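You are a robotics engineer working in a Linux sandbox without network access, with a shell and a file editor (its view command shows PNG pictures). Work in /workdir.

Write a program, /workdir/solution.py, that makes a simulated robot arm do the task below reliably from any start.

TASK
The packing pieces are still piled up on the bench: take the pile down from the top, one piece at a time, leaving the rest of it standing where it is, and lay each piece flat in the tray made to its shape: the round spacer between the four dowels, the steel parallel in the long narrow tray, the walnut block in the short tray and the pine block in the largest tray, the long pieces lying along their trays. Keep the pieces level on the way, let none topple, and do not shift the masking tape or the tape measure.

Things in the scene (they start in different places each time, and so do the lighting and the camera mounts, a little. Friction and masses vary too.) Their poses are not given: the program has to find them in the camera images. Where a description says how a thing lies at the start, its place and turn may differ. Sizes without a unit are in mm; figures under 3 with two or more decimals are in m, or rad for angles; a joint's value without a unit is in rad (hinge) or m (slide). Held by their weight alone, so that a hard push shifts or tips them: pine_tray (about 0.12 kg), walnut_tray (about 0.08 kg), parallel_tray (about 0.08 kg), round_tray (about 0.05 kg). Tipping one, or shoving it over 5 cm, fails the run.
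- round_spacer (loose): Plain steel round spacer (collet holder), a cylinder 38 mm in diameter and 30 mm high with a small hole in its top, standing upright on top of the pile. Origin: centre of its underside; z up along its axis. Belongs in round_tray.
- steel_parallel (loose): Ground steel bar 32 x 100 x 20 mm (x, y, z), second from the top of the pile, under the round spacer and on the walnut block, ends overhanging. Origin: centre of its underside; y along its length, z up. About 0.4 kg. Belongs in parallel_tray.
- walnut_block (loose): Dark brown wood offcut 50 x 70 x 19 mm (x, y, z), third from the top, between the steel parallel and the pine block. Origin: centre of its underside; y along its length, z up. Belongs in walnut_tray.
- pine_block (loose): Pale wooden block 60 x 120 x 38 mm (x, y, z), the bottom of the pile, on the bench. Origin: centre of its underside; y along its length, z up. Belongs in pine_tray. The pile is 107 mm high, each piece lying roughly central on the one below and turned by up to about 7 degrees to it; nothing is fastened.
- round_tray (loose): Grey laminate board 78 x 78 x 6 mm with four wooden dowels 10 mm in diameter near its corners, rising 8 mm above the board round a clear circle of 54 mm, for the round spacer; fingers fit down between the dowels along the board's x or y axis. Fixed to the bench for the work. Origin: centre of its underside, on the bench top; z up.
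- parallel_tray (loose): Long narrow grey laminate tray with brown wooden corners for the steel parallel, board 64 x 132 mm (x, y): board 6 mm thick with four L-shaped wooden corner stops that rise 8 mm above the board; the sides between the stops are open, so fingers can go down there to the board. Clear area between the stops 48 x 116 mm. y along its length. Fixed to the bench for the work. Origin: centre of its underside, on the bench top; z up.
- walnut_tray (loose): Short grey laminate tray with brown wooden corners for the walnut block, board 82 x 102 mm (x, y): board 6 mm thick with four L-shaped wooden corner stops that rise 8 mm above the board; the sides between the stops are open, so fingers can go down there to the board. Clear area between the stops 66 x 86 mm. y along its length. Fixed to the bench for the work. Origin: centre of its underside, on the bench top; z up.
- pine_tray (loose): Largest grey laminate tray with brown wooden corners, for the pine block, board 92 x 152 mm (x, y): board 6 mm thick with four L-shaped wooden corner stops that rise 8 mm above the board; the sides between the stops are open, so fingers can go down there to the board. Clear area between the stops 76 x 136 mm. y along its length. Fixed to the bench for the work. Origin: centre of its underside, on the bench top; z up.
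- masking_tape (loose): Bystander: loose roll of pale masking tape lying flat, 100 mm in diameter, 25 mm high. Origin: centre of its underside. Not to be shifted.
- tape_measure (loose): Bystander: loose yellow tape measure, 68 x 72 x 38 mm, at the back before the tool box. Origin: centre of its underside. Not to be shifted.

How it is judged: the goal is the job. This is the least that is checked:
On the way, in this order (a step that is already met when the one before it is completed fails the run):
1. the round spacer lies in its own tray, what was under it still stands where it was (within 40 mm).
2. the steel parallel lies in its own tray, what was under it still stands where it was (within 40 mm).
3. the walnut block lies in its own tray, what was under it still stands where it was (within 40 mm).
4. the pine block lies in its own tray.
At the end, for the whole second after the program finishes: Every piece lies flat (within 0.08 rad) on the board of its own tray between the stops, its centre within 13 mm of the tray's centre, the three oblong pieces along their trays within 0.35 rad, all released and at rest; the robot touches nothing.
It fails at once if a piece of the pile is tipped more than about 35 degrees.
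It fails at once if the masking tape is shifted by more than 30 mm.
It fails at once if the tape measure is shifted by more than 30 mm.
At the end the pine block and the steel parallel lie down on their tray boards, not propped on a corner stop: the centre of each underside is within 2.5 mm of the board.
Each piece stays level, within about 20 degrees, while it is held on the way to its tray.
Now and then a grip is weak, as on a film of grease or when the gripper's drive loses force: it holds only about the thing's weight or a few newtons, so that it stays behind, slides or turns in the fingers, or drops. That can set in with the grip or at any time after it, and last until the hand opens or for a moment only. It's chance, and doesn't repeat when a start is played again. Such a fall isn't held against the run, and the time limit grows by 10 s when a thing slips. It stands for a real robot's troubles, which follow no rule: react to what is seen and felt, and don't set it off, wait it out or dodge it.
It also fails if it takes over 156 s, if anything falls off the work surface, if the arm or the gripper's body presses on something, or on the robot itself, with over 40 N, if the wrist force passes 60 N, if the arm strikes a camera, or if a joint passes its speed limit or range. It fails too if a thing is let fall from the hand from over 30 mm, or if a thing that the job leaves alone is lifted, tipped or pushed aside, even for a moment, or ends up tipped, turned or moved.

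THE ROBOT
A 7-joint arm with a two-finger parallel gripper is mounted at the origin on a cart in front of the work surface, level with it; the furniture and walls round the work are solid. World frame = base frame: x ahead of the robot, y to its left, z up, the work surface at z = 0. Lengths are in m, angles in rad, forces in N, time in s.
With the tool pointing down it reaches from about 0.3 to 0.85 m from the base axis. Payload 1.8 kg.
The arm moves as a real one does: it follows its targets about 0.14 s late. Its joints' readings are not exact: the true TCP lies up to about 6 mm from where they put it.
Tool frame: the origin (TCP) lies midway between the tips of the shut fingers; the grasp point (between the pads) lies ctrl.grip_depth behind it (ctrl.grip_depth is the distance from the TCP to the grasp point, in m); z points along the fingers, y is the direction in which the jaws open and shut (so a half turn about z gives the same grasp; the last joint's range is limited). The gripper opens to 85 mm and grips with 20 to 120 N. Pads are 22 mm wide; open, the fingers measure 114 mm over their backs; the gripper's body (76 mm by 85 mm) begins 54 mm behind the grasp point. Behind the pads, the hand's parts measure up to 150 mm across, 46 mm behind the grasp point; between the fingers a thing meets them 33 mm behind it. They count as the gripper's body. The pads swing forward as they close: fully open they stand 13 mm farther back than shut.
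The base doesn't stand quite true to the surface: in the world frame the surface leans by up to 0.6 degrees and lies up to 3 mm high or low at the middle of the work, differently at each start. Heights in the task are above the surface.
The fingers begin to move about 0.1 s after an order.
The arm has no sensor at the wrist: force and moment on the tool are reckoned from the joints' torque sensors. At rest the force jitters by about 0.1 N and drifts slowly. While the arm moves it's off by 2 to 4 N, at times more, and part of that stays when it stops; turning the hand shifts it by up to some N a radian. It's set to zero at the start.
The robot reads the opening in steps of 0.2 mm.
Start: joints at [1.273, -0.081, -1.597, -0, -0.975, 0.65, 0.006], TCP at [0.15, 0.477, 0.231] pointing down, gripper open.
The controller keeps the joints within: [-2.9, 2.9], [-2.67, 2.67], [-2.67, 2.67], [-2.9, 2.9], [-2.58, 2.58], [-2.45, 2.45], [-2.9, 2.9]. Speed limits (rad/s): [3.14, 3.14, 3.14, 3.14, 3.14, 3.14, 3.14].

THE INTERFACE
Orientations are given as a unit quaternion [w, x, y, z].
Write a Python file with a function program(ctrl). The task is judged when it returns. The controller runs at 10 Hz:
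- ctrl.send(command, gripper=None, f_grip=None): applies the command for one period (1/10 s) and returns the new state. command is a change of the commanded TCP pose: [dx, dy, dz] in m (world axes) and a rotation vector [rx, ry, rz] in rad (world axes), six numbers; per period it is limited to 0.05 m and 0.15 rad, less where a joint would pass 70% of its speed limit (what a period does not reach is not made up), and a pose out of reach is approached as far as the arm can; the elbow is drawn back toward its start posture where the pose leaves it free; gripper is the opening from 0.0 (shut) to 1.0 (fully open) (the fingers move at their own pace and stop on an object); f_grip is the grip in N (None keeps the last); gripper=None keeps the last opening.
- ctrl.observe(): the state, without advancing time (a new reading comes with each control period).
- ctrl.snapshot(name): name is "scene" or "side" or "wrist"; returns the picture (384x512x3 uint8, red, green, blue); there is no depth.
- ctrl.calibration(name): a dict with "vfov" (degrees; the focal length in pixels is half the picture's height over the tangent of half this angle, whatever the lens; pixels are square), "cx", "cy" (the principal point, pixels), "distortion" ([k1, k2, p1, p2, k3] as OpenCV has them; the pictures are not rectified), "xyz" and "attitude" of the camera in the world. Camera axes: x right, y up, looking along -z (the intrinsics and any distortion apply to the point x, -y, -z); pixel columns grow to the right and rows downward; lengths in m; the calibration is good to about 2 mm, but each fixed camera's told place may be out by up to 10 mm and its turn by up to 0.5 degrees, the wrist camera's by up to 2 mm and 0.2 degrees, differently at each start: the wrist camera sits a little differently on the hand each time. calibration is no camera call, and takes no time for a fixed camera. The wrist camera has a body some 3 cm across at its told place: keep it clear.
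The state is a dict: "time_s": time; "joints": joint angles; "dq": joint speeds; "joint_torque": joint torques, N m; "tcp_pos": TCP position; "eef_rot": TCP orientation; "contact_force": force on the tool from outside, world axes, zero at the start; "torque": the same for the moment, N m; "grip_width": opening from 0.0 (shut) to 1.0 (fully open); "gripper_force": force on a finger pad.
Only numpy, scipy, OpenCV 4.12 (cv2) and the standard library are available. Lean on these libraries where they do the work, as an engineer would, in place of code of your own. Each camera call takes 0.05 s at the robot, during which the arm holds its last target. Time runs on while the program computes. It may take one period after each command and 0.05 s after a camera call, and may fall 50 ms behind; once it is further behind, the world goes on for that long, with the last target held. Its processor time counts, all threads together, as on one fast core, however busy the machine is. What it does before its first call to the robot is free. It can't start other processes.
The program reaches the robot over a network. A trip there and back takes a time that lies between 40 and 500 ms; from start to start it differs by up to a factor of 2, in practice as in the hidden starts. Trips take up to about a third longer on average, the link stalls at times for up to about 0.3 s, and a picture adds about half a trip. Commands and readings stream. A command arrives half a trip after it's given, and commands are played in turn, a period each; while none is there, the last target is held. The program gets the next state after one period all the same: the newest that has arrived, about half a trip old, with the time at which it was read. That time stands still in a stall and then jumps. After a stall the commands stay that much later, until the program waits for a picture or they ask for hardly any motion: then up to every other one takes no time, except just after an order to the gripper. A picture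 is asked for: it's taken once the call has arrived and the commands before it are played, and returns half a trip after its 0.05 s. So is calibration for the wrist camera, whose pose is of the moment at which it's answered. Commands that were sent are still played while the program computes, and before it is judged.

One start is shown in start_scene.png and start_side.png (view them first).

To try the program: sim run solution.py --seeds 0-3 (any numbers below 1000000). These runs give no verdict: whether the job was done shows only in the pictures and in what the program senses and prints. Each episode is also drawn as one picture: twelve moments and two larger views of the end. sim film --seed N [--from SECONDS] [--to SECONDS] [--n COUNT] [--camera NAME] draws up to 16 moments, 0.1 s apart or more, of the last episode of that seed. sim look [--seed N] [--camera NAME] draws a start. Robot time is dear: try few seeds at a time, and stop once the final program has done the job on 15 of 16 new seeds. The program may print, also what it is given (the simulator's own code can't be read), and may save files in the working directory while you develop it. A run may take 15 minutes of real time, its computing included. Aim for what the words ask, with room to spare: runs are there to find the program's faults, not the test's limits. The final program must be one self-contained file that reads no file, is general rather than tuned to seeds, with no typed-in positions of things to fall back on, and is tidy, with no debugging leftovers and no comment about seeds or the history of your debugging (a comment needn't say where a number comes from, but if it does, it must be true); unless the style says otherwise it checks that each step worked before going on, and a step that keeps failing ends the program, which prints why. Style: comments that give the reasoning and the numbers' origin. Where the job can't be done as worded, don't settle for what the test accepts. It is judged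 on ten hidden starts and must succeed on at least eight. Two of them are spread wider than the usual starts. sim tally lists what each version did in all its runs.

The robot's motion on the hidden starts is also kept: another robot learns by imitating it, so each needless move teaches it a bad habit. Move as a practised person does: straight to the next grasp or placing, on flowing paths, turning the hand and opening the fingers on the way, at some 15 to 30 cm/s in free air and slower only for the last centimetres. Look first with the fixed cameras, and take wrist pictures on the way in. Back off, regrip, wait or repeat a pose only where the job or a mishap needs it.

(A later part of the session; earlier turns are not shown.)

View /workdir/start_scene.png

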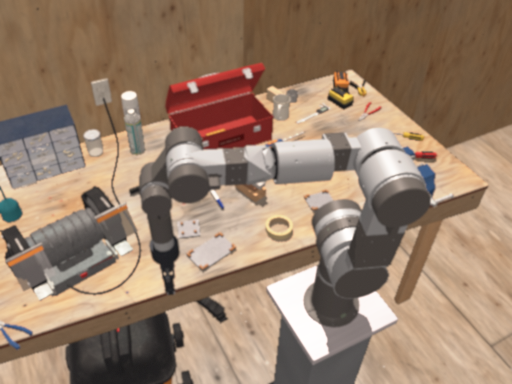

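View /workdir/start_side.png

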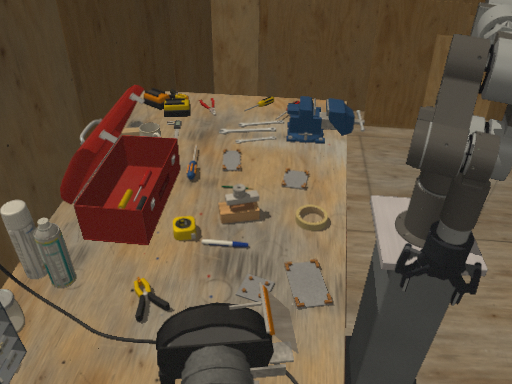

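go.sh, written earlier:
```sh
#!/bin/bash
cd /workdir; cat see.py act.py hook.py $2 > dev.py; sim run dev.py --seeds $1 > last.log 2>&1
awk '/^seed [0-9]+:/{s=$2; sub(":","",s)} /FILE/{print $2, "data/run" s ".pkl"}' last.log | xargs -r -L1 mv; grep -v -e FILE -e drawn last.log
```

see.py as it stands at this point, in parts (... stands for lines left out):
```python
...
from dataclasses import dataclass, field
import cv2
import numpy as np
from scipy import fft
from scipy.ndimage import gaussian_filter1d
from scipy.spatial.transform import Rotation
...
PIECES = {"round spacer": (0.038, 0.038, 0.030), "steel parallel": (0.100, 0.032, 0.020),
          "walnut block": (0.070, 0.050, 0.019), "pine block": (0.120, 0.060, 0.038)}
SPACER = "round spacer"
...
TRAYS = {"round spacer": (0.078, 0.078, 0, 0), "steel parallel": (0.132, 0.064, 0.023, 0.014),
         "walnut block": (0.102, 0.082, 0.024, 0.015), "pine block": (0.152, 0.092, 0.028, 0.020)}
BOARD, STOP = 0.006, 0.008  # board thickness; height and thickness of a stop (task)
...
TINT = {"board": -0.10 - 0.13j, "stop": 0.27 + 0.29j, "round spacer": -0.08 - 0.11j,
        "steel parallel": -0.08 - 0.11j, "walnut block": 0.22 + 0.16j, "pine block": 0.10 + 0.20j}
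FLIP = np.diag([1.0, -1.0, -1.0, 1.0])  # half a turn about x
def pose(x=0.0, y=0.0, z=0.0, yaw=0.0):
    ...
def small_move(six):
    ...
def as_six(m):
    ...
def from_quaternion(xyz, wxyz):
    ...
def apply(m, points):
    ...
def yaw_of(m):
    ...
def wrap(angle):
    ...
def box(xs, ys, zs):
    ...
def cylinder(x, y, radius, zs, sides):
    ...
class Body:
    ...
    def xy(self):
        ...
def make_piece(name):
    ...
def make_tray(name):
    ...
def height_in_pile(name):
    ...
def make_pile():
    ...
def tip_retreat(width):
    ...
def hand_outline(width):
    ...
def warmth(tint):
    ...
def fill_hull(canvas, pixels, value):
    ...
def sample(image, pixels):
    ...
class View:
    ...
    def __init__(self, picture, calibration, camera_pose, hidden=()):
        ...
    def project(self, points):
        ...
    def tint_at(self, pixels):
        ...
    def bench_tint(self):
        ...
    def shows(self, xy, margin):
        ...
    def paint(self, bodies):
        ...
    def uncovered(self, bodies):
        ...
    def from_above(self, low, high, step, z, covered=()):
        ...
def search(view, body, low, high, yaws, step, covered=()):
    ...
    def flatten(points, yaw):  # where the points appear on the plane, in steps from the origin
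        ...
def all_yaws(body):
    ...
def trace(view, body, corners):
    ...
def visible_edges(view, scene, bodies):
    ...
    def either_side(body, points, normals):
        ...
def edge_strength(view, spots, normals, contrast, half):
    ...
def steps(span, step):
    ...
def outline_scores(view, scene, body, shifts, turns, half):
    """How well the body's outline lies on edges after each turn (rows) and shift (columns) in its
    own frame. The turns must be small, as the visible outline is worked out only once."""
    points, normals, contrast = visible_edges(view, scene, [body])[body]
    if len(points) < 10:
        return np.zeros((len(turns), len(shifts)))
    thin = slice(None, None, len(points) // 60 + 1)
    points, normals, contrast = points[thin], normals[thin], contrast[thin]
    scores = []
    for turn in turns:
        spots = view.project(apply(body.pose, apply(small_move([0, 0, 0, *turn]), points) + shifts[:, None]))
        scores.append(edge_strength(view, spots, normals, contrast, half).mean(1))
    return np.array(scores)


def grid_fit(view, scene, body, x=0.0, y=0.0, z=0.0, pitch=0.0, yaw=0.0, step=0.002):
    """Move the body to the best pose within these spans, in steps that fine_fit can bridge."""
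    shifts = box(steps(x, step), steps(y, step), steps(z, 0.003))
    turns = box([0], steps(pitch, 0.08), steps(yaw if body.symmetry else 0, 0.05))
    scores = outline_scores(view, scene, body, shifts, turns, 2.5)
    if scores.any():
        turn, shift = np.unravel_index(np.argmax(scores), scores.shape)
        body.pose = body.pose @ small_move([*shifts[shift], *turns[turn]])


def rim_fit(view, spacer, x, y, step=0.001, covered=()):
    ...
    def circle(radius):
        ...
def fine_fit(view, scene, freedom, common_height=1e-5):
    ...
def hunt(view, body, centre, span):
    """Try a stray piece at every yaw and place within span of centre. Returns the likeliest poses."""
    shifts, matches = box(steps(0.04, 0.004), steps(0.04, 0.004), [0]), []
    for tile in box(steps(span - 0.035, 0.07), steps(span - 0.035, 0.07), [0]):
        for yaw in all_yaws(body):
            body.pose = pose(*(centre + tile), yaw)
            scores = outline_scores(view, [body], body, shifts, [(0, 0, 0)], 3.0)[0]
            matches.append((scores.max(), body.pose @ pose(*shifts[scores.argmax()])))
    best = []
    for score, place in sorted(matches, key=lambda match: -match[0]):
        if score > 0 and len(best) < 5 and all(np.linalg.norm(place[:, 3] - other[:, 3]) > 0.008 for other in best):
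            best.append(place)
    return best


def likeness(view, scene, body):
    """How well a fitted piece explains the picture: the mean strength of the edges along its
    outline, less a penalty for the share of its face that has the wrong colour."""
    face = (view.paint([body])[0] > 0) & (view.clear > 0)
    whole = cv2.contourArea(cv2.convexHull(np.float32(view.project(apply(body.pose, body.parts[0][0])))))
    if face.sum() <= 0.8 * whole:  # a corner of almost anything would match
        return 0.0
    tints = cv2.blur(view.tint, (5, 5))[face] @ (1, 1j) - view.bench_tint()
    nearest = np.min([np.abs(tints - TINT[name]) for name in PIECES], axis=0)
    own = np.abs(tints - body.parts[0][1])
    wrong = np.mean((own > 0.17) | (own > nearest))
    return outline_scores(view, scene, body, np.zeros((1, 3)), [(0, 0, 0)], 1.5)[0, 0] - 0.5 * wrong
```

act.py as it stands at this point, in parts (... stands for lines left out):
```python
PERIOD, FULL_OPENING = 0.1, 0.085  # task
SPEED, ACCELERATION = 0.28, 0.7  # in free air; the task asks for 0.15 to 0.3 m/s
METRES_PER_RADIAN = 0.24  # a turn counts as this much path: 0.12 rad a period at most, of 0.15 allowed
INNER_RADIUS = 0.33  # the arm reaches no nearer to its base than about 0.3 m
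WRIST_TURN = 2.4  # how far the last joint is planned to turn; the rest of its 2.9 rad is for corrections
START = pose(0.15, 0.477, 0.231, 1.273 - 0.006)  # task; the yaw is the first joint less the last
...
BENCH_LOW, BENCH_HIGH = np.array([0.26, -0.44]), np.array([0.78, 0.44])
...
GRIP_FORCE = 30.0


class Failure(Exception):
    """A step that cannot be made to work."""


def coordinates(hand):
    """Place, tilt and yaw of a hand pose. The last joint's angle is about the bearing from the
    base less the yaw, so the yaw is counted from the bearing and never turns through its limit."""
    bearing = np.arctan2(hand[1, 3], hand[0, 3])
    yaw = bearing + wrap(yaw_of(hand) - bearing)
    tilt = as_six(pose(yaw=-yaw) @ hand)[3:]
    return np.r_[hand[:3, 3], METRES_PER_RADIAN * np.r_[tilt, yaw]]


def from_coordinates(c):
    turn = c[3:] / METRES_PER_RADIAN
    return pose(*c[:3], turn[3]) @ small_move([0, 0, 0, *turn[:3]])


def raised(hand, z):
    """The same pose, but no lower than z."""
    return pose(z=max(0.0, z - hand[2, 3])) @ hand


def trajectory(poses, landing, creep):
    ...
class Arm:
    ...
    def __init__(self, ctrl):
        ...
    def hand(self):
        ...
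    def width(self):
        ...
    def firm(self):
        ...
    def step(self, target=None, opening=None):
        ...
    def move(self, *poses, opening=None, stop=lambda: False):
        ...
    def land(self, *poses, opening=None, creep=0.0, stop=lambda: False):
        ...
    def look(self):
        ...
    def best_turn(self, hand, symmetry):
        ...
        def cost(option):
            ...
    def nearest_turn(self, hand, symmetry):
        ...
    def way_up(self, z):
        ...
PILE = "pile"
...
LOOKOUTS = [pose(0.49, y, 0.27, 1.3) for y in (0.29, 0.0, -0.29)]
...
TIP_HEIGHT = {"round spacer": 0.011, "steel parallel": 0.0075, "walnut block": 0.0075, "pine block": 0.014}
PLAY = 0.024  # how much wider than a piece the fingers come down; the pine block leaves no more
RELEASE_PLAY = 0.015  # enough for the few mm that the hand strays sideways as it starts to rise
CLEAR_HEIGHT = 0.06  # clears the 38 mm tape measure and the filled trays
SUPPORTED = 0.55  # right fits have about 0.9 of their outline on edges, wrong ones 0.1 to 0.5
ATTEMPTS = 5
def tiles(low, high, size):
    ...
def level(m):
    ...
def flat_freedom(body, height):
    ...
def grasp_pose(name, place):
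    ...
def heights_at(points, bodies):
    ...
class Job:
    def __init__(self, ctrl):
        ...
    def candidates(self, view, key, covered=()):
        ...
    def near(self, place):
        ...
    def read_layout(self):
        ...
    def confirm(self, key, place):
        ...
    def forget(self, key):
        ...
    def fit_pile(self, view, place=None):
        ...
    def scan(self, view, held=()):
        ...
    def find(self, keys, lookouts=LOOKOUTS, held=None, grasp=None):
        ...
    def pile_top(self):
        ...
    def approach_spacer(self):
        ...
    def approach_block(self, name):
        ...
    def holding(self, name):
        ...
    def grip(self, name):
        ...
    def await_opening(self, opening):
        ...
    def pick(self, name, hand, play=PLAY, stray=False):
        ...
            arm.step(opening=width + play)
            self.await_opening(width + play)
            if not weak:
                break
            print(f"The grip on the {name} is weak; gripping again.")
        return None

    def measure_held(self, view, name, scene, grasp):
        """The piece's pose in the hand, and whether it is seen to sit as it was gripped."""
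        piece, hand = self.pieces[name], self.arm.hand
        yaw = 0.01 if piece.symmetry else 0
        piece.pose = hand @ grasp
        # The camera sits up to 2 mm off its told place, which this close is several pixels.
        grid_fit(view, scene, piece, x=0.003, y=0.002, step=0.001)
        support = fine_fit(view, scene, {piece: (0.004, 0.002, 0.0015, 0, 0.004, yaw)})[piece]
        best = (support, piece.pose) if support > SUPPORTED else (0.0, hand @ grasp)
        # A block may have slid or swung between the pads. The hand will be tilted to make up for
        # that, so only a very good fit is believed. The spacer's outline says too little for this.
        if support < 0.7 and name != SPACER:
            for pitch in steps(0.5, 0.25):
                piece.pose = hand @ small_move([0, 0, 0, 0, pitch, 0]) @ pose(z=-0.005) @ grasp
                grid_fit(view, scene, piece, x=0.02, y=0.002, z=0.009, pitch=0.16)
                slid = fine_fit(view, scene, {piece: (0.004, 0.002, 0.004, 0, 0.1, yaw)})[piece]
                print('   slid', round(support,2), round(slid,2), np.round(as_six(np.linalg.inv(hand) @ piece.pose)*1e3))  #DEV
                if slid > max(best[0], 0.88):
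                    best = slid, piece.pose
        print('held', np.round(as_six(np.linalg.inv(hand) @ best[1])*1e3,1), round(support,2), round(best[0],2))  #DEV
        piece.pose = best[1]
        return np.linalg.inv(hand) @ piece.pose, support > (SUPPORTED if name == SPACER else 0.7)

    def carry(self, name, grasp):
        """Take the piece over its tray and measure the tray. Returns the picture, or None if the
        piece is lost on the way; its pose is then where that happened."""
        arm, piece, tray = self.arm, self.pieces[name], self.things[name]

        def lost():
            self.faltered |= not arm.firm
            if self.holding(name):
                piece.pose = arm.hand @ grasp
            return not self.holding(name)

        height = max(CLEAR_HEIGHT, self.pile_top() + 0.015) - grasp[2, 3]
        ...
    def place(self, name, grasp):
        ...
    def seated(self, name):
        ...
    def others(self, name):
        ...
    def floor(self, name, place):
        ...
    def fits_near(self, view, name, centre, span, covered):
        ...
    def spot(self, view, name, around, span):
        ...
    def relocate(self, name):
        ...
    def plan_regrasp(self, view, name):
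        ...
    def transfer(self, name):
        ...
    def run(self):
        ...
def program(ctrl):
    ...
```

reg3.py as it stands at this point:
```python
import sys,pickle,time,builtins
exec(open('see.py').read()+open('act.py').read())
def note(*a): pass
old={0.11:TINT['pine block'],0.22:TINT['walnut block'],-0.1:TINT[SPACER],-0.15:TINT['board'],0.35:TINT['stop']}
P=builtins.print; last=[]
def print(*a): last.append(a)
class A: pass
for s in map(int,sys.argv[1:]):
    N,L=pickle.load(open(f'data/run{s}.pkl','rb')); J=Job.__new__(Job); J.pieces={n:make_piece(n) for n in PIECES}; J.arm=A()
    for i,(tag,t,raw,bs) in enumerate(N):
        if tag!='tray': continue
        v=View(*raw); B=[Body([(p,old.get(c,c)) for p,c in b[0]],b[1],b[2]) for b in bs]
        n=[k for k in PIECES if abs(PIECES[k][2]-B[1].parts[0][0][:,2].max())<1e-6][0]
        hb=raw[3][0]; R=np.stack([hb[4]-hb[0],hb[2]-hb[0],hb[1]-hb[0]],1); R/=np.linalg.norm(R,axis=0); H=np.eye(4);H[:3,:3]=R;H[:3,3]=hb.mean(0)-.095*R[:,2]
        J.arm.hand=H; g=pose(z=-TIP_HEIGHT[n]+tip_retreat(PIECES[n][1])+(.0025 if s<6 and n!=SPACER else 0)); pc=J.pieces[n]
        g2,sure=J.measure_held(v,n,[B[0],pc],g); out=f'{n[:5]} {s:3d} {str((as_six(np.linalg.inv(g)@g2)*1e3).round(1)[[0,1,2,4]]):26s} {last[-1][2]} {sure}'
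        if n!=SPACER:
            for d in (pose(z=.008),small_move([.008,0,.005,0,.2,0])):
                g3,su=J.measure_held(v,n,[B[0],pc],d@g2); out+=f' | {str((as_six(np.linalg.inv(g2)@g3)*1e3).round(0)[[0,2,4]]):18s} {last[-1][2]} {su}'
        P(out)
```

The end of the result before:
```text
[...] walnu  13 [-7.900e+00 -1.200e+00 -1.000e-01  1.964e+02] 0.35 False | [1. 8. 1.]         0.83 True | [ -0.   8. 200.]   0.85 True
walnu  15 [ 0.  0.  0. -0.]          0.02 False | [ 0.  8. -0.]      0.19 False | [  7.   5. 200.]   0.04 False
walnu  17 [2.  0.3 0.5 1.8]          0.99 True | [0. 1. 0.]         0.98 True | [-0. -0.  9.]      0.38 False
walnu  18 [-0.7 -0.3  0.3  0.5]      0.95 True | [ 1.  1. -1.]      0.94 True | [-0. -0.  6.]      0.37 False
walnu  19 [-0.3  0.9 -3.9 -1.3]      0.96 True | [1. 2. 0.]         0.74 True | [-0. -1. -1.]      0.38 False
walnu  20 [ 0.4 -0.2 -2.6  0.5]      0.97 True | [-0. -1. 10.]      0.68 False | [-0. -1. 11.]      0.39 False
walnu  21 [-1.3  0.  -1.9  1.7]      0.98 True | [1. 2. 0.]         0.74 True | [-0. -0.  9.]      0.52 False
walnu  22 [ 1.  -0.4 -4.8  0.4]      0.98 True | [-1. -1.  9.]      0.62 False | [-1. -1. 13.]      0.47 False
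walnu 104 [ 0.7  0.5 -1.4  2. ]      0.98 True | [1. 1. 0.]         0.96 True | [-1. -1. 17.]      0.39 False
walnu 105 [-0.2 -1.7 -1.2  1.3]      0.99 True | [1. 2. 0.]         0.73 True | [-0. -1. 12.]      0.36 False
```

```bash
cd /workdir; python3 - <<'E'
def rep(a,b):
    global s
    assert s.count(a)==1,a
    s=s.replace(a,b)
s=open('see.py').read()
rep("""def likeness(""",'''def sharpness(view, scene, body):
    """The mean strength of the edges under a fitted body's outline."""
    points, normals, contrast = visible_edges(view, scene, [body])[body]
    if len(points) < 10:
        return 0.0
    return edge_strength(view, view.project(apply(body.pose, points))[None], normals, contrast, 1.5).mean()


def likeness(''')
rep("outline_scores(view, scene, body, np.zeros((1, 3)), [(0, 0, 0)], 1.5)[0, 0] - 0.5","sharpness(view, scene, body) - 0.5")
rep("""the mean strength of the edges along its
    outline, less a penalty for the share of its face that has the wrong colour.""","""its sharpness, less a penalty for the
    share of its face that has the wrong colour.""")
open('see.py','w').write(s)
s=open('act.py').read()
a=s.index("    def measure_held"); b=s.index("    def carry")
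s=s[:a]+'''    def measure_held(self, view, name, scene, grasp):
        """The piece's pose in the hand, and whether it is seen to sit as it was gripped."""
        piece, hand = self.pieces[name], self.arm.hand

        def fit(start, x, z, pitch, handicap):
            piece.pose = hand @ start
            # The camera sits up to 2 mm off its told place, which this close is several pixels.
            grid_fit(view, scene, piece, x=x, y=0.002, z=z, pitch=pitch, step=0.002 if pitch else 0.001)
            freedom = (0.004, 0.002, 0.0015, 0, 0.004 + pitch / 2, 0.01 if piece.symmetry else 0)
            support = fine_fit(view, scene, {piece: freedom})[piece]
            return sharpness(view, scene, piece) - handicap, support, np.linalg.inv(hand) @ piece.pose

        fits = [fit(grasp, x=0.003, z=0, pitch=0, handicap=0)]
        # A block may have slid down, or even swung, between the pads. A wrong swing would tilt it
        # on landing, so these must fit clearly better. The spacer's outline says too little for that.
        if name != SPACER:
            lower = pose(z=-0.006) @ grasp
            fits.append(fit(lower, x=0.012, z=0.006, pitch=0, handicap=0.04))
            if max(support for _, support, _ in fits) < 0.8:
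                fits += [fit(small_move([0, 0, 0, 0, swing, 0]) @ lower, x=0.02, z=0.009, pitch=0.16, handicap=0.1)
                         for swing in steps(0.5, 0.25)]
        best = max(fits, key=lambda result: result[0])
        _, support, seen = best
        if support < (SUPPORTED if best is fits[0] else 0.8):
            seen = grasp
        print('held', np.round(as_six(seen)*1e3,1), [(round(float(a),2),round(float(b),2)) for a,b,_ in fits])  #DEV
        piece.pose = hand @ seen
        return seen, seen is fits[0][2]

'''+s[b:]
open('act.py','w').write(s)
E
sed -i 's/{last\[-1\]\[2\]} {su}/{su}/' reg3.py
(python3 reg3.py 1 2 3 5 6 7 >o1 & python3 reg3.py 8 9 10 11 13 >o2 & python3 reg3.py 15 16 17 18 19 >o3 & python3 reg3.py 20 21 22 104 105 >o4; wait); sort o1 o2 o3 o4 | grep -v round | cut -c1-170
```

```text
pine    1 [-0.4  1.4 -0.7 -1. ]      [(0.72, 0.96), (0.68, 0.96)] True | [ 0. -0. -1.]      False | [  7.   5. 200.]   False
pine    2 [-1.6 -0.4 -1.6  5.2]      [(0.74, 0.92), (0.7, 0.92)] True | [-0.  0.  4.]      False | [  6.   6. 200.]   False
pine    3 [-1.5 -0.1 -0.9  4.2]      [(0.84, 0.9), (0.8, 0.91)] True | [-0. -0.  2.]      False | [-0.  0.  8.]      False
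pine    5 [-1.4 -0.5 -0.9  4. ]      [(0.86, 0.97), (0.82, 0.97)] True | [-0. -0.  2.]      False | [-0. -1.  3.]      False
pine    6 [ 0.4 -0.7 -2.1  6. ]      [(0.87, 0.84), (0.84, 0.89)] True | [-0.  0.  6.]      False | [-1.  1. 20.]      False
pine    7 [-0.4  0.6 -1.5  3.9]      [(0.76, 0.91), (0.73, 0.94)] True | [-0. -0.  2.]      False | [-0.  0.  9.]      False
pine    9 [ 1.2 -0.9 -2.5  6.5]      [(0.79, 0.93), (0.74, 0.93)] True | [-0.  0.  5.]      False | [-0. -0. 13.]      False
pine   10 [ 0.3  1.3 -2.9  4.2]      [(0.7, 0.96), (0.66, 0.97)] True | [-0. -0.  3.]      False | [  6.   5. 200.]   False
pine   11 [ 0.1 -0.6 -3.7  4.8]      [(0.8, 0.96), (0.76, 0.95)] True | [-0. -0.  3.]      False | [  5.   5. 200.]   False
pine   13 [-2.6 -1.1  0.1  0.7]      [(0.74, 0.86), (0.7, 0.86)] True | [-0. -0.  0.]      False | [  6.   6. 200.]   False
pine   15 [ 1.6  1.6 -1.7  4.7]      [(0.8, 0.93), (0.76, 0.93)] True | [-0.  0.  4.]      False | [-0.  0.  9.]      False
pine   17 [ 2.8  0.3 -0.1  3.2]      [(0.8, 0.93), (0.76, 0.93)] True | [-0.  0.  3.]      False | [  6.   5. 200.]   False
pine   18 [ 2.2 -0.4 -0.1  0.7]      [(0.62, 0.91), (0.58, 0.91)] True | [-0. -0.  0.]      False | [  6.   5. 200.]   False
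pine   19 [ 1.4  1.  -2.9  0.4]      [(0.76, 0.93), (0.72, 0.94)] True | [-0. -0. -1.]      False | [-0. -1. -4.]      False
pine   20 [ 1.  -0.1 -2.6  3.8]      [(0.69, 0.96), (0.66, 0.97)] True | [-0. -0.  2.]      False | [-0. -0.  6.]      False
pine   21 [ 1.9 -0.1 -1.7  5.1]      [(0.8, 0.91), (0.76, 0.91)] True | [-0.  0.  5.]      False | [-0.  0. 11.]      False
pine   22 [ 0.2 -0.3 -4.7  4.9]      [(0.88, 0.94), (0.85, 0.96)] True | [-0. -1.  2.]      False | [-0. -1.  4.]      False
pine  104 [ 1.5  0.4 -2.2  3.8]      [(0.72, 0.92), (0.68, 0.91)] True | [-0. -0.  2.]      False | [-0.  0. 10.]      False
pine  105 [ 0.1 -1.7 -1.1  4.8]      [(0.9, 0.94), (0.87, 0.95)] True | [-0. -0.  3.]      False | [-0.  0.  8.]      False
steel   1 [-0.4  1.2  0.6 -0.1]      [(0.48, 0.79), (0.44, 0.79), (0.25, 0.46), (0.31, 0.63), (0.38, 0.8), (0.37, 0.74), (0.44, 0.91)] True | [0. 8. 0.]         False | [
steel   2 [-0.7 -0.4  0.8  0.3]      [(0.58, 0.97), (0.54, 0.97)] True | [-0. -0.  0.]      False | [ -5.   6. 200.]   False
steel   3 [ 1.3 -0.1  0.4  0.1]      [(0.51, 0.91), (0.47, 0.91)] True | [0. 1. 1.]         False | [  0.   7. 200.]   False
steel   5 [-1.  -0.6  0.1  0.2]      [(0.65, 0.97), (0.61, 0.97)] True | [-0. -0. -0.]      False | [ -4.   8. 201.]   False
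steel   6 [ 1.4 -0.5 -1.6  1.6]      [(0.69, 1.0), (0.65, 0.99)] True | [-1. -3.  1.]      False | [ -4.   5. 200.]   False
steel   7 [ 2.2  0.7 -0.9  0.7]      [(0.66, 0.98), (0.62, 0.97)] True | [ -5.  10. 289.]   False | [ -4.   5. 200.]   False
steel   8 [ 0.5  0.6 -1.5  1.3]      [(0.57, 0.97), (0.53, 0.97)] True | [-0. -1.  1.]      False | [ -5.   5. 200.]   False
steel   9 [ 1.5 -0.9 -1.3  1.2]      [(0.66, 0.97), (0.63, 0.96)] True | [-0. -1.  1.]      False | [ -4.   5. 200.]   False
steel  10 [ 0.7  1.2 -1.4  0.7]      [(0.47, 0.9), (0.43, 0.9)] True | [-0. -1.  0.]      False | [ -5.   5. 200.]   False
steel  11 [ 1.2 -1.4  1.   0.9]      [(0.65, 0.96), (0.61, 0.96)] True | [-0. -0.  1.]      False | [  0.   7. 200.]   False
steel  13 [-1.4 -1.1 -1.4  1. ]      [(0.49, 0.91), (0.46, 0.91)] True | [-1. -3.  0.]      False | [ -5.   3. 201.]   False
steel  15 [ 1.2  1.6 -1.6  0.2]      [(0.55, 0.82), (0.53, 0.82)] True | [-1. -4. -0.]      False | [ -5.   2. 200.]   False
steel  17 [-4.8  0.3 -0.1  0.4]      [(0.68, 0.99), (0.64, 0.98)] True | [-1. -3. -0.]      False | [ -4.  11. 265.]   False
steel  18 [-0.1 -0.4 -0.8  0.5]      [(0.51, 1.0), (0.46, 1.0)] True | [-0. -1.  0.]      False | [ -0.   5. 200.]   False
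steel  19 [ 0.6  1.4 -0.1  0.2]      [(0.48, 0.85), (0.44, 0.85)] True | [-0. -1.  0.]      False | [ -4.   7. 200.]   False
steel  20 [ 1.1 -0.1 -1.8  1. ]      [(0.49, 1.0), (0.46, 0.99)] True | [-0. -1.  1.]      False | [ -1.   2. 200.]   False
steel  21 [-0.7 -0.1 -1.5  1.1]      [(0.65, 0.99), (0.63, 1.0)] True | [-0. -2.  1.]      False | [  6.   5. 200.]   False
steel  22 [ 0.3 -0.3 -2.   1.2]      [(0.66, 0.97), (0.63, 0.97)] True | [-1. -3.  0.]      False | [ -5.   3. 200.]   False
steel 104 [-0.2  0.7 -1.1  1. ]      [(0.54, 0.98), (0.5, 0.98)] True | [-0. -1.  1.]      False | [  6.   5. 200.]   False
steel 105 [ 0.  -1.7 -0.6  0.7]      [(0.6, 0.74), (0.56, 0.94)] True | [2. 8. 1.]         True | [ -5.   5. 200.]   False
walnu   1 [-4.8  1.4  1.3 -0.1]      [(0.32, 0.34), (0.77, 0.98)] False | [0. 0. 0.]         False | [0. 1. 5.]         False
walnu   2 [-2.  -0.4  0.8  3.1]      [(0.93, 0.98), (0.89, 0.98)] True | [-0. -0.  3.]      False | [  8.   5. 200.]   False
walnu   3 [ 2.  -0.1  2.6  0.9]      [(0.86, 0.96), (0.82, 0.96)] True | [ 0.  0. -0.]      False | [  0.   9. 353.]   False
walnu   5 [-0.3 -0.5  0.4  1.6]      [(0.97, 0.99), (0.93, 0.99)] True | [-0. -0.  2.]      False | [-0. -0.  6.]      False
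walnu   6 [ 1.1 -0.6 -1.6  2.5]      [(1.0, 0.98), (0.96, 0.98)] True | [-0. -0.  3.]      False | [-1. -1. 20.]      False
walnu   7 [-0.6  0.6 -1.8  0.2]      [(0.91, 0.94), (0.87, 0.95)] True | [ 0.  1. -1.]      True | [ -1.  11. 493.]   False
walnu   8 [1.3 0.7 0.9 3.3]          [(0.95, 1.0), (0.91, 1.0)] True | [0. 0. 2.]         False | [  7.   5. 200.]   False
walnu   9 [ 0.5 -0.9 -1.9  2.4]      [(0.92, 1.0), (0.88, 1.0)] True | [-0. -0.  3.]      False | [-1. -1. 23.]      False
walnu  10 [-0.1  1.1 -2.8  1.1]      [(0.88, 1.0), (0.84, 1.0)] True | [-0. -0.  2.]      False | [ -2.  11. 509.]   False
walnu  11 [ 1.2 -0.7  0.6  2.2]      [(0.91, 0.97), (0.87, 0.97)] True | [1. 1. 0.]         True | [ -2.  11. 493.]   False
walnu  13 [ -7.6  -1.3   4.3 384.3]  [(0.3, 0.35), (0.4, 0.11), (0.4, 0.42), (0.4, 0.44), (0.75, 0.97), (0.72, 0.88), (0.83, 0.88)] False | [ 0. -0. -0.]      False | [-1
walnu  15 [0. 0. 0. 0.]              [(0.08, 0.02), (0.68, 0.67), (0.36, 0.31), (0.66, 0.68), (0.65, 0.65), (0.67, 0.71), (0.62, 0.49)] False | [0. 8. 0.]         False |
walnu  17 [2.  0.3 0.5 1.8]          [(0.97, 0.99), (0.93, 0.99)] True | [0. 1. 0.]         True | [-0. -0.  9.]      False
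walnu  18 [-0.7 -0.3  0.3  0.5]      [(0.85, 0.95), (0.81, 0.95)] True | [ 1.  1. -1.]      True | [  7.   5. 200.]   False
walnu  19 [-0.3  0.9 -3.9 -1.3]      [(0.89, 0.96), (0.85, 0.95)] True | [-0. -1. -0.]      False | [-0. -1.  2.]      False
walnu  20 [ 0.4 -0.2 -2.6  0.5]      [(0.86, 0.97), (0.82, 0.97)] True | [-0. -0.  1.]      False | [-0. -1.  8.]      False
walnu  21 [-1.3  0.  -1.9  1.7]      [(0.99, 0.98), (0.95, 1.0)] True | [-0. -0.  2.]      False | [  7.   5. 200.]   False
walnu  22 [ 1.  -0.4 -4.8  0.4]      [(0.95, 0.98), (0.92, 0.98)] True | [-0. -1.  1.]      False | [-1. -1. 10.]      False
walnu 104 [ 0.7  0.5 -1.4  2. ]      [(0.86, 0.98), (0.82, 0.98)] True | [1. 1. 0.]         True | [-0. -1. 14.]      False
walnu 105 [-0.2 -1.7 -1.2  1.3]      [(0.97, 0.99), (0.93, 0.99)] True | [-0. -0.  2.]      False | [-1. -1. 14.]      False
```

```bash
cd /workdir; python3 - <<'E'
def rep(a,b):
    global s
    assert s.count(a)==1,a
    s=s.replace(a,b)
s=open('act.py').read()
a=s.index("    def measure_held"); b=s.index("    def carry")
s=s[:a]+'''    def measure_held(self, view, name, scene, grasp):
        """The piece's pose in the hand, and whether it is seen to sit as it was gripped. A swing
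        between the pads cannot be told well from here, and a wrong guess would tilt the piece, so
        the hand stays level and a swung piece is left to right itself on the board."""
        piece, hand = self.pieces[name], self.arm.hand

        def fit(start, x, z):
            piece.pose = hand @ start
            # The camera sits up to 2 mm off its told place, which this close is several pixels.
            grid_fit(view, scene, piece, x=x, y=0.002, z=z, step=0.001)
            freedom = (0.004, 0.002, 0.0015, 0, 0, 0.01 if piece.symmetry else 0)
            support = fine_fit(view, scene, {piece: freedom})[piece]
            return sharpness(view, scene, piece), support, np.linalg.inv(hand) @ piece.pose

        sharp, support, seen = fit(grasp, x=0.003, z=0)
        sure = support > SUPPORTED
        if name != SPACER:  # the spacer's round outline says too little about a slide
            slid = fit(pose(z=-0.006) @ grasp, x=0.016, z=0.006)
            if slid[0] > sharp + 0.04:  # clearly better, not just by noise
                (_, support, seen), sure = slid, False
        if support < SUPPORTED:
            seen = grasp
        print('held', np.round(as_six(seen)*1e3,1), (round(float(support),2), sure))  #DEV
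        piece.pose = hand @ seen
        return seen, sure

'''+s[b:]
# the hand is now always level: a pose is a place and a yaw
a=s.index("def coordinates"); b=s.index("def raised")
s=s[:a]+'''def coordinates(hand):
    """Place and yaw of a hand pose; the hand always points down. The last joint's angle is about
    the bearing from the base less the yaw, so counted from the bearing it never passes its limit."""
    bearing = np.arctan2(hand[1, 3], hand[0, 3])
    return np.r_[hand[:3, 3], METRES_PER_RADIAN * (bearing + wrap(yaw_of(hand) - bearing))]


def from_coordinates(c):
    return pose(*c[:3], c[3] / METRES_PER_RADIAN)


'''+s[b:]
open('act.py','w').write(s)
s=open('see.py').read()
rep("z=0.0, pitch=0.0, yaw=0.0, step","z=0.0, yaw=0.0, step")
rep("""    turns = box([0], steps(pitch, 0.08), steps(yaw if body.symmetry else 0, 0.05))
""","""    turns = steps(yaw if body.symmetry else 0, 0.05)
""")
rep("body.pose @ small_move([*shifts[shift], *turns[turn]])","body.pose @ pose(*shifts[shift], turns[turn])")
rep("apply(small_move([0, 0, 0, *turn]), points)","apply(pose(yaw=turn), points)")
rep("shifts, [(0, 0, 0)], 3.0)","shifts, [0.0], 3.0)")
open('see.py','w').write(s)
E
(python3 reg3.py 1 2 3 5 6 7 >o1 & python3 reg3.py 8 9 10 11 13 >o2 & python3 reg3.py 15 16 17 18 19 >o3 & python3 reg3.py 20 21 22 104 105 >o4; wait); sort o1 o2 o3 o4 | cut -c1-90 | awk 'NR%2==0 || /False\)/'; ./go.sh 23-25 drop2.py | grep -v -e " pile \[" -e "grasp off" -e " tray \[" -e "not in" | cut -c1-160
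```

```text
pine    2 [-1.4 -0.4 -1.8  0. ]      (0.89, np.True_) True | [-0.  0.  0.]      False | [ 
pine    5 [-1.3 -0.5 -1.   0. ]      (0.96, np.True_) True | [-0. -0.  0.]      False | [ 
pine    7 [-0.3  0.6 -1.6  0. ]      (0.91, np.True_) True | [-0. -0.  0.]      False | [ 
pine   10 [ 0.4  1.3 -3.1  0. ]      (0.95, np.True_) True | [-0. -0.  0.]      False | [ 
pine   13 [-2.5 -1.   0.   0. ]      (0.85, np.True_) True | [-0. -0.  0.]      False | [ 
pine   17 [ 2.9  0.3 -0.2  0. ]      (0.92, np.True_) True | [0. 0. 0.]         False | [ 
pine   19 [ 1.4  1.  -2.9  0. ]      (0.92, np.True_) True | [-0. -0. -0.]      False | [ 
pine   21 [ 2.1 -0.2 -1.9  0. ]      (0.91, np.True_) True | [0. 0. 0.]         False | [ 
pine  104 [ 1.6  0.5 -2.4  0. ]      (0.85, np.True_) True | [-0. -0.  0.]      False | [ 
round   1 [ 0.7  1.2 -1.6  0. ]      (0.62, np.True_) True
round   3 [0. 0. 0. 0.]              (0.47, np.False_) False
round   6 [ 0.4 -0.4 -1.5  0. ]      (0.96, np.True_) True
round   8 [-0.3  0.6 -1.5  0. ]      (0.86, np.True_) True
round  10 [-0.8  1.3 -0.5  0. ]      (0.66, np.True_) True
round  13 [-0.6 -1.1 -2.1 -0. ]      (0.77, np.True_) True
round  16 [2.6 0.4 0.7 0. ]          (0.61, np.True_) True
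round  18 [0. 0. 0. 0.]              (0.52, np.False_) False
round  20 [-0.3 -0.2 -1.4  0. ]      (0.82, np.True_) True
round  22 [ 0.4 -0.5 -1.8  0. ]      (0.7, np.True_) True
round 105 [-0.6 -1.6 -1.6  0. ]      (0.91, np.True_) True
steel   2 [-0.7 -0.4  0.8  0. ]      (0.97, np.True_) True | [-0. -0.  0.]      False | [ 
steel   5 [-1.  -0.6  0.   0. ]      (0.97, np.True_) True | [-0. -0. -0.]      False | [ 
steel   7 [ 2.2  0.7 -0.9  0. ]      (0.98, np.True_) True | [-4. -1.  0.]      False | [ 
steel   9 [ 1.5 -0.9 -1.3  0. ]      (0.97, np.True_) True | [-0. -1.  0.]      False | [ 
steel  11 [ 1.2 -1.4  1.   0. ]      (0.96, np.True_) True | [-0. -0.  0.]      False | [ 
steel  15 [ 1.2  1.6 -1.6  0. ]      (0.82, np.True_) True | [-1. -4. -0.]      False | [ 
steel  18 [-0.  -0.4 -0.8  0. ]      (0.99, np.True_) True | [-0. -1.  0.]      False | [ 
steel  20 [ 1.1 -0.1 -1.8  0. ]      (0.97, np.True_) True | [-0. -1.  0.]      False | [ 
steel  22 [ 0.3 -0.3 -2.   0. ]      (0.96, np.True_) True | [-1. -3.  0.]      False | [ 
steel 105 [ 0.1 -1.6 -0.6  0. ]      (0.72, np.True_) True | [2. 8. 0.]         True | [ -
walnu   1 [-4.8  1.4  1.3 -0. ]      (0.98, False) False | [0. 0. 0.]         False | [  0
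walnu   2 [-2.  -0.5  0.8  0. ]      (0.93, np.True_) True | [-0. -1.  0.]      False | [ 
walnu   5 [-0.3 -0.5  0.4  0. ]      (0.99, np.True_) True | [-0. -0.  0.]      False | [ 
walnu   7 [-0.6  0.6 -1.8  0. ]      (0.95, np.True_) True | [ 0.  1. -0.]      True | [  
walnu   9 [ 0.5 -0.9 -1.8  0. ]      (0.99, np.True_) True | [-0. -0.  0.]      False | [ 
walnu  11 [ 1.3 -0.7  0.7  0. ]      (0.96, np.True_) True | [1. 1. 0.]         True | [  
walnu  13 [0. 0. 0. 0.]              (0.11, False) False | [0. 8. 0.]         False | [ -8
walnu  15 [-15.    2.2  -3.2   0. ]  (0.72, False) False | [-1. -3.  0.]      False | [ -1
walnu  18 [-0.7 -0.3  0.3  0. ]      (0.95, np.True_) True | [ 0.  1. -0.]      True | [  
walnu  20 [ 0.4 -0.2 -2.6  0. ]      (0.97, np.True_) True | [-0. -0.  0.]      False | [ 
walnu  22 [ 1.  -0.4 -4.8  0. ]      (0.98, np.True_) True | [-0. -1.  0.]      False | [ 
walnu 105 [-0.1 -1.7 -1.2  0. ]      (0.98, np.True_) True | [ 1.  1. -0.]      True | [  
seed 23: ran (71.31 s, 4.42 s of it while the program computed)
  peaks (forces smoothed over 0.04 s; joint_speed as a share of its limit): {'wrist_N': 9.29, 'joint_speed': 0.28}
  printed:
    7.6 FORCED DROP
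    9.7 spot [(0.32, [537.0, -400.0, 1.0]), (0.88, [535.0, -321.0, 78.0])]
    9.7 regrasp 0.0 0.024
    17.4 held [ -1.1  -0.1 -10.    0.    0.   -0. ] (0.83, np.True_)
    19.6 seat [1.000e+00 1.000e+00 6.000e+00 1.572e+03] [(0.92), (0.8)]
    19.6 The round spacer lies in its tray, 1 mm off centre.
    26.0 FORCED DROP
    28.1 spot [(-0.08, [564.0, -227.0, -0.0]), (0.76, [589.0, -216.0, 0.0]), (0.53, [583.0, -191.0, 3.0]), (0.27, [616.0, -189.0, 3.0]), (0.0, [692.0, -346.0, 7
    28.1 regrasp 0.0 0.024
    34.5 held [ 0.4 -0.2 -7.9  0.   0.  -1.4] (0.86, np.True_)
    36.4 seat [-0.  1.  6. -4.] [(0.8), (0.94)]
    36.4 The steel parallel lies in its tray, 1 mm off centre.
    42.6 FORCED DROP
    44.5 spot [(0.22, [403.0, -173.0, 6.0]), (0.82, [400.0, -155.0, 10.0]), (0.32, [411.0, -149.0, 6.0]), (0.82, [400.0, -155.0, 11.0]), (0.26, [393.0, -143.0, 
    44.5 regrasp 0.0 0.024
    50.0 held [ 0.1 -0.1 -6.9 -0.   0.  -9. ] (0.81, np.True_)
    51.9 seat [-0. -1.  6.  9.] [(0.64), (0.92)]
    51.9 The walnut block lies in its tray, 1 mm off centre.
    59.1 FORCED DROP
    61.1 spot [(-0.09, [370.0, 283.0, 6.0]), (0.77, [356.0, 265.0, 10.0]), (0.13, [334.0, 300.0, 6.0]), (0.64, [355.0, 266.0, 10.0]), (0.15, [368.0, 313.0, 11.0
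    61.1 regrasp 0.0 0.024
    66.7 held [  0.8   0.7 -14.3  -0.    0.   -1.8] (0.78, np.True_)
    68.6 seat [ 1. -3.  6. 10.] [(0.79), (0.76)]
    68.6 The pine block lies in its tray, 3 mm off centre.
    69.8 Done.
seed 24: ran (69.97 s, 3.86 s of it while the program computed)
  peaks (forces smoothed over 0.04 s; joint_speed as a share of its limit): {'wrist_N': 27.32, 'joint_speed': 0.31}
  printed:
    7.3 FORCED DROP
    9.2 held [  0.6   1.2 -10.4  -0.   -0.   -0. ] (0.61, np.True_)
    11.5 seat [ 1.000e+00 -0.000e+00  6.000e+00  1.568e+03] [(0.95), (0.95)]
    11.5 The round spacer lies in its tray, 1 mm off centre.
    18.5 FORCED DROP
    20.8 spot [(0.24, [614.0, 73.0, -4.0]), (0.64, [584.0, 62.0, -4.0]), (0.2, [697.0, 25.0, -4.0]), (0.24, [677.0, 19.0, -4.0]), (0.15, [698.0, 44.0, -4.0]), (
    20.8 regrasp 2.5 0.024
    27.5 held [ -6.2   1.5 -10.5   0.    0.   -0. ] (0.96, np.True_)
    29.6 seat [-1.000e+00  1.000e+00  5.000e+00  3.138e+03] [(0.78), (0.98)]
    29.6 The steel parallel lies in its tray, 1 mm off centre.
    37.6 FORCED DROP
    39.6 spot [(0.19, [599.0, -304.0, 2.0]), (0.87, [612.0, -292.0, 3.0]), (0.29, [607.0, -281.0, 2.0]), (0.26, [618.0, -282.0, 2.0]), (0.11, [597.0, -330.0, 2.
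    39.6 regrasp 3.6 0.024
    45.0 held [-1.8  1.2 -9.7  0.   0.  10.4] (0.57, np.True_)
    47.1 seat [  0.   1.   5. -10.] [(0.7), (0.99)]
    47.1 The walnut block lies in its tray, 1 mm off centre.
    55.7 FORCED DROP
    58.1 spot [(0.06, [426.0, -96.0, -3.0]), (0.59, [448.0, -83.0, 12.0]), (0.04, [350.0, -46.0, -1.0]), (0.17, [485.0, -100.0, -6.0]), (-0.02, [376.0, -52.0, -
    58.1 regrasp 0.0 0.024
    64.0 held [ -5.2   2.2 -22.4  -0.    0.    5.2] (0.56, False)
    67.0 seat [-4.000e+00  3.000e+00  5.000e+00  3.137e+03] [(0.82), (0.86)]
    67.0 The pine block lies in its tray, 6 mm off centre.
    68.4 Done.
seed 25: ran (71.73 s, 9.72 s of it while the program computed)
  peaks (forces smoothed over 0.04 s; joint_speed as a share of its limit): {'wrist_N': 7.17, 'joint_speed': 0.26}
  printed:
    3.1 scan walnut block 0.85 0.97 [0.609 0.357]
    8.1 FORCED DROP
    10.6 spot [(0.44, [585.0, 126.0, -4.0]), (0.88, [514.0, 25.0, 73.0])]
    10.6 regrasp 0.0 0.024
    17.0 held [  0.3   1.2 -10.3   0.    0.    0. ] (0.81, np.True_)
    19.3 seat [-1.000e+00  0.000e+00  6.000e+00  1.564e+03] [(0.92), (0.81)]
    19.3 The round spacer lies in its tray, 1 mm off centre.
    25.3 FORCED DROP
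    27.4 spot [(0.22, [539.0, -47.0, -5.0]), (-0.28, [474.0, 28.0, 33.0]), (0.52, [516.0, -68.0, 4.0]), (-0.59, [517.0, 16.0, 52.0]), (-0.29, [552.0, 41.0, 33.0
    27.4 regrasp 0.0 0.024
    34.2 spot [(0.35, [517.0, -70.0, 2.0]), (-0.66, [519.0, 30.0, 52.0]), (-0.4, [552.0, 40.0, 33.0]), (-0.65, [490.0, 26.0, 52.0]), (0.47, [517.0, -75.0, 10.0]
    36.3 spot [(0.4, [517.0, -70.0, 1.0]), (0.0, [631.0, -250.0, 2.0]), (0.0, [661.0, -209.0, -5.0]), (0.52, [516.0, -75.0, 4.0]), (-0.29, [496.0, 7.0, 52.0]), 
    36.3 regrasp 0.0 0.024
    44.3 spot [(0.34, [516.0, -76.0, 2.0]), (-0.46, [494.0, 24.0, 52.0]), (-0.21, [454.0, 47.0, 33.0]), (-0.45, [494.0, 24.0, 52.0]), (0.49, [515.0, -80.0, 9.0]
    46.7 spot [(0.42, [514.0, -76.0, -5.0]), (-0.03, [630.0, -253.0, 1.0]), (0.0, [638.0, -212.0, 2.0]), (0.52, [514.0, -81.0, 5.0]), (0.19, [369.0, -2.0, -3.0]
    46.7 regrasp 0.0 0.024
    54.6 spot [(0.36, [514.0, -82.0, 5.0]), (0.0, [453.0, 54.0, 2.0]), (-0.5, [491.0, 26.0, 52.0]), (0.12, [417.0, 38.0, -1.0]), (0.27, [502.0, -104.0, 4.0]), (
    57.1 spot [(0.41, [513.0, -82.0, -1.0]), (0.0, [630.0, -250.0, 1.0]), (0.54, [511.0, -86.0, -2.0]), (0.0, [637.0, -213.0, 1.0]), (-0.77, [520.0, 21.0, 52.0]
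    57.1 regrasp 0.0 0.024
    64.6 spot [(0.51, [512.0, -92.0, 4.0]), (0.0, [441.0, 45.0, -5.0]), (0.0, [421.0, 40.0, 0.0]), (-0.48, [491.0, 28.0, 52.0]), (-0.43, [464.0, 28.0, 33.0]), (
    64.6 regrasp 0.0 0.024
    70.2 Stopped: the steel parallel could not be laid in its tray in 5 attempts
3 run
```

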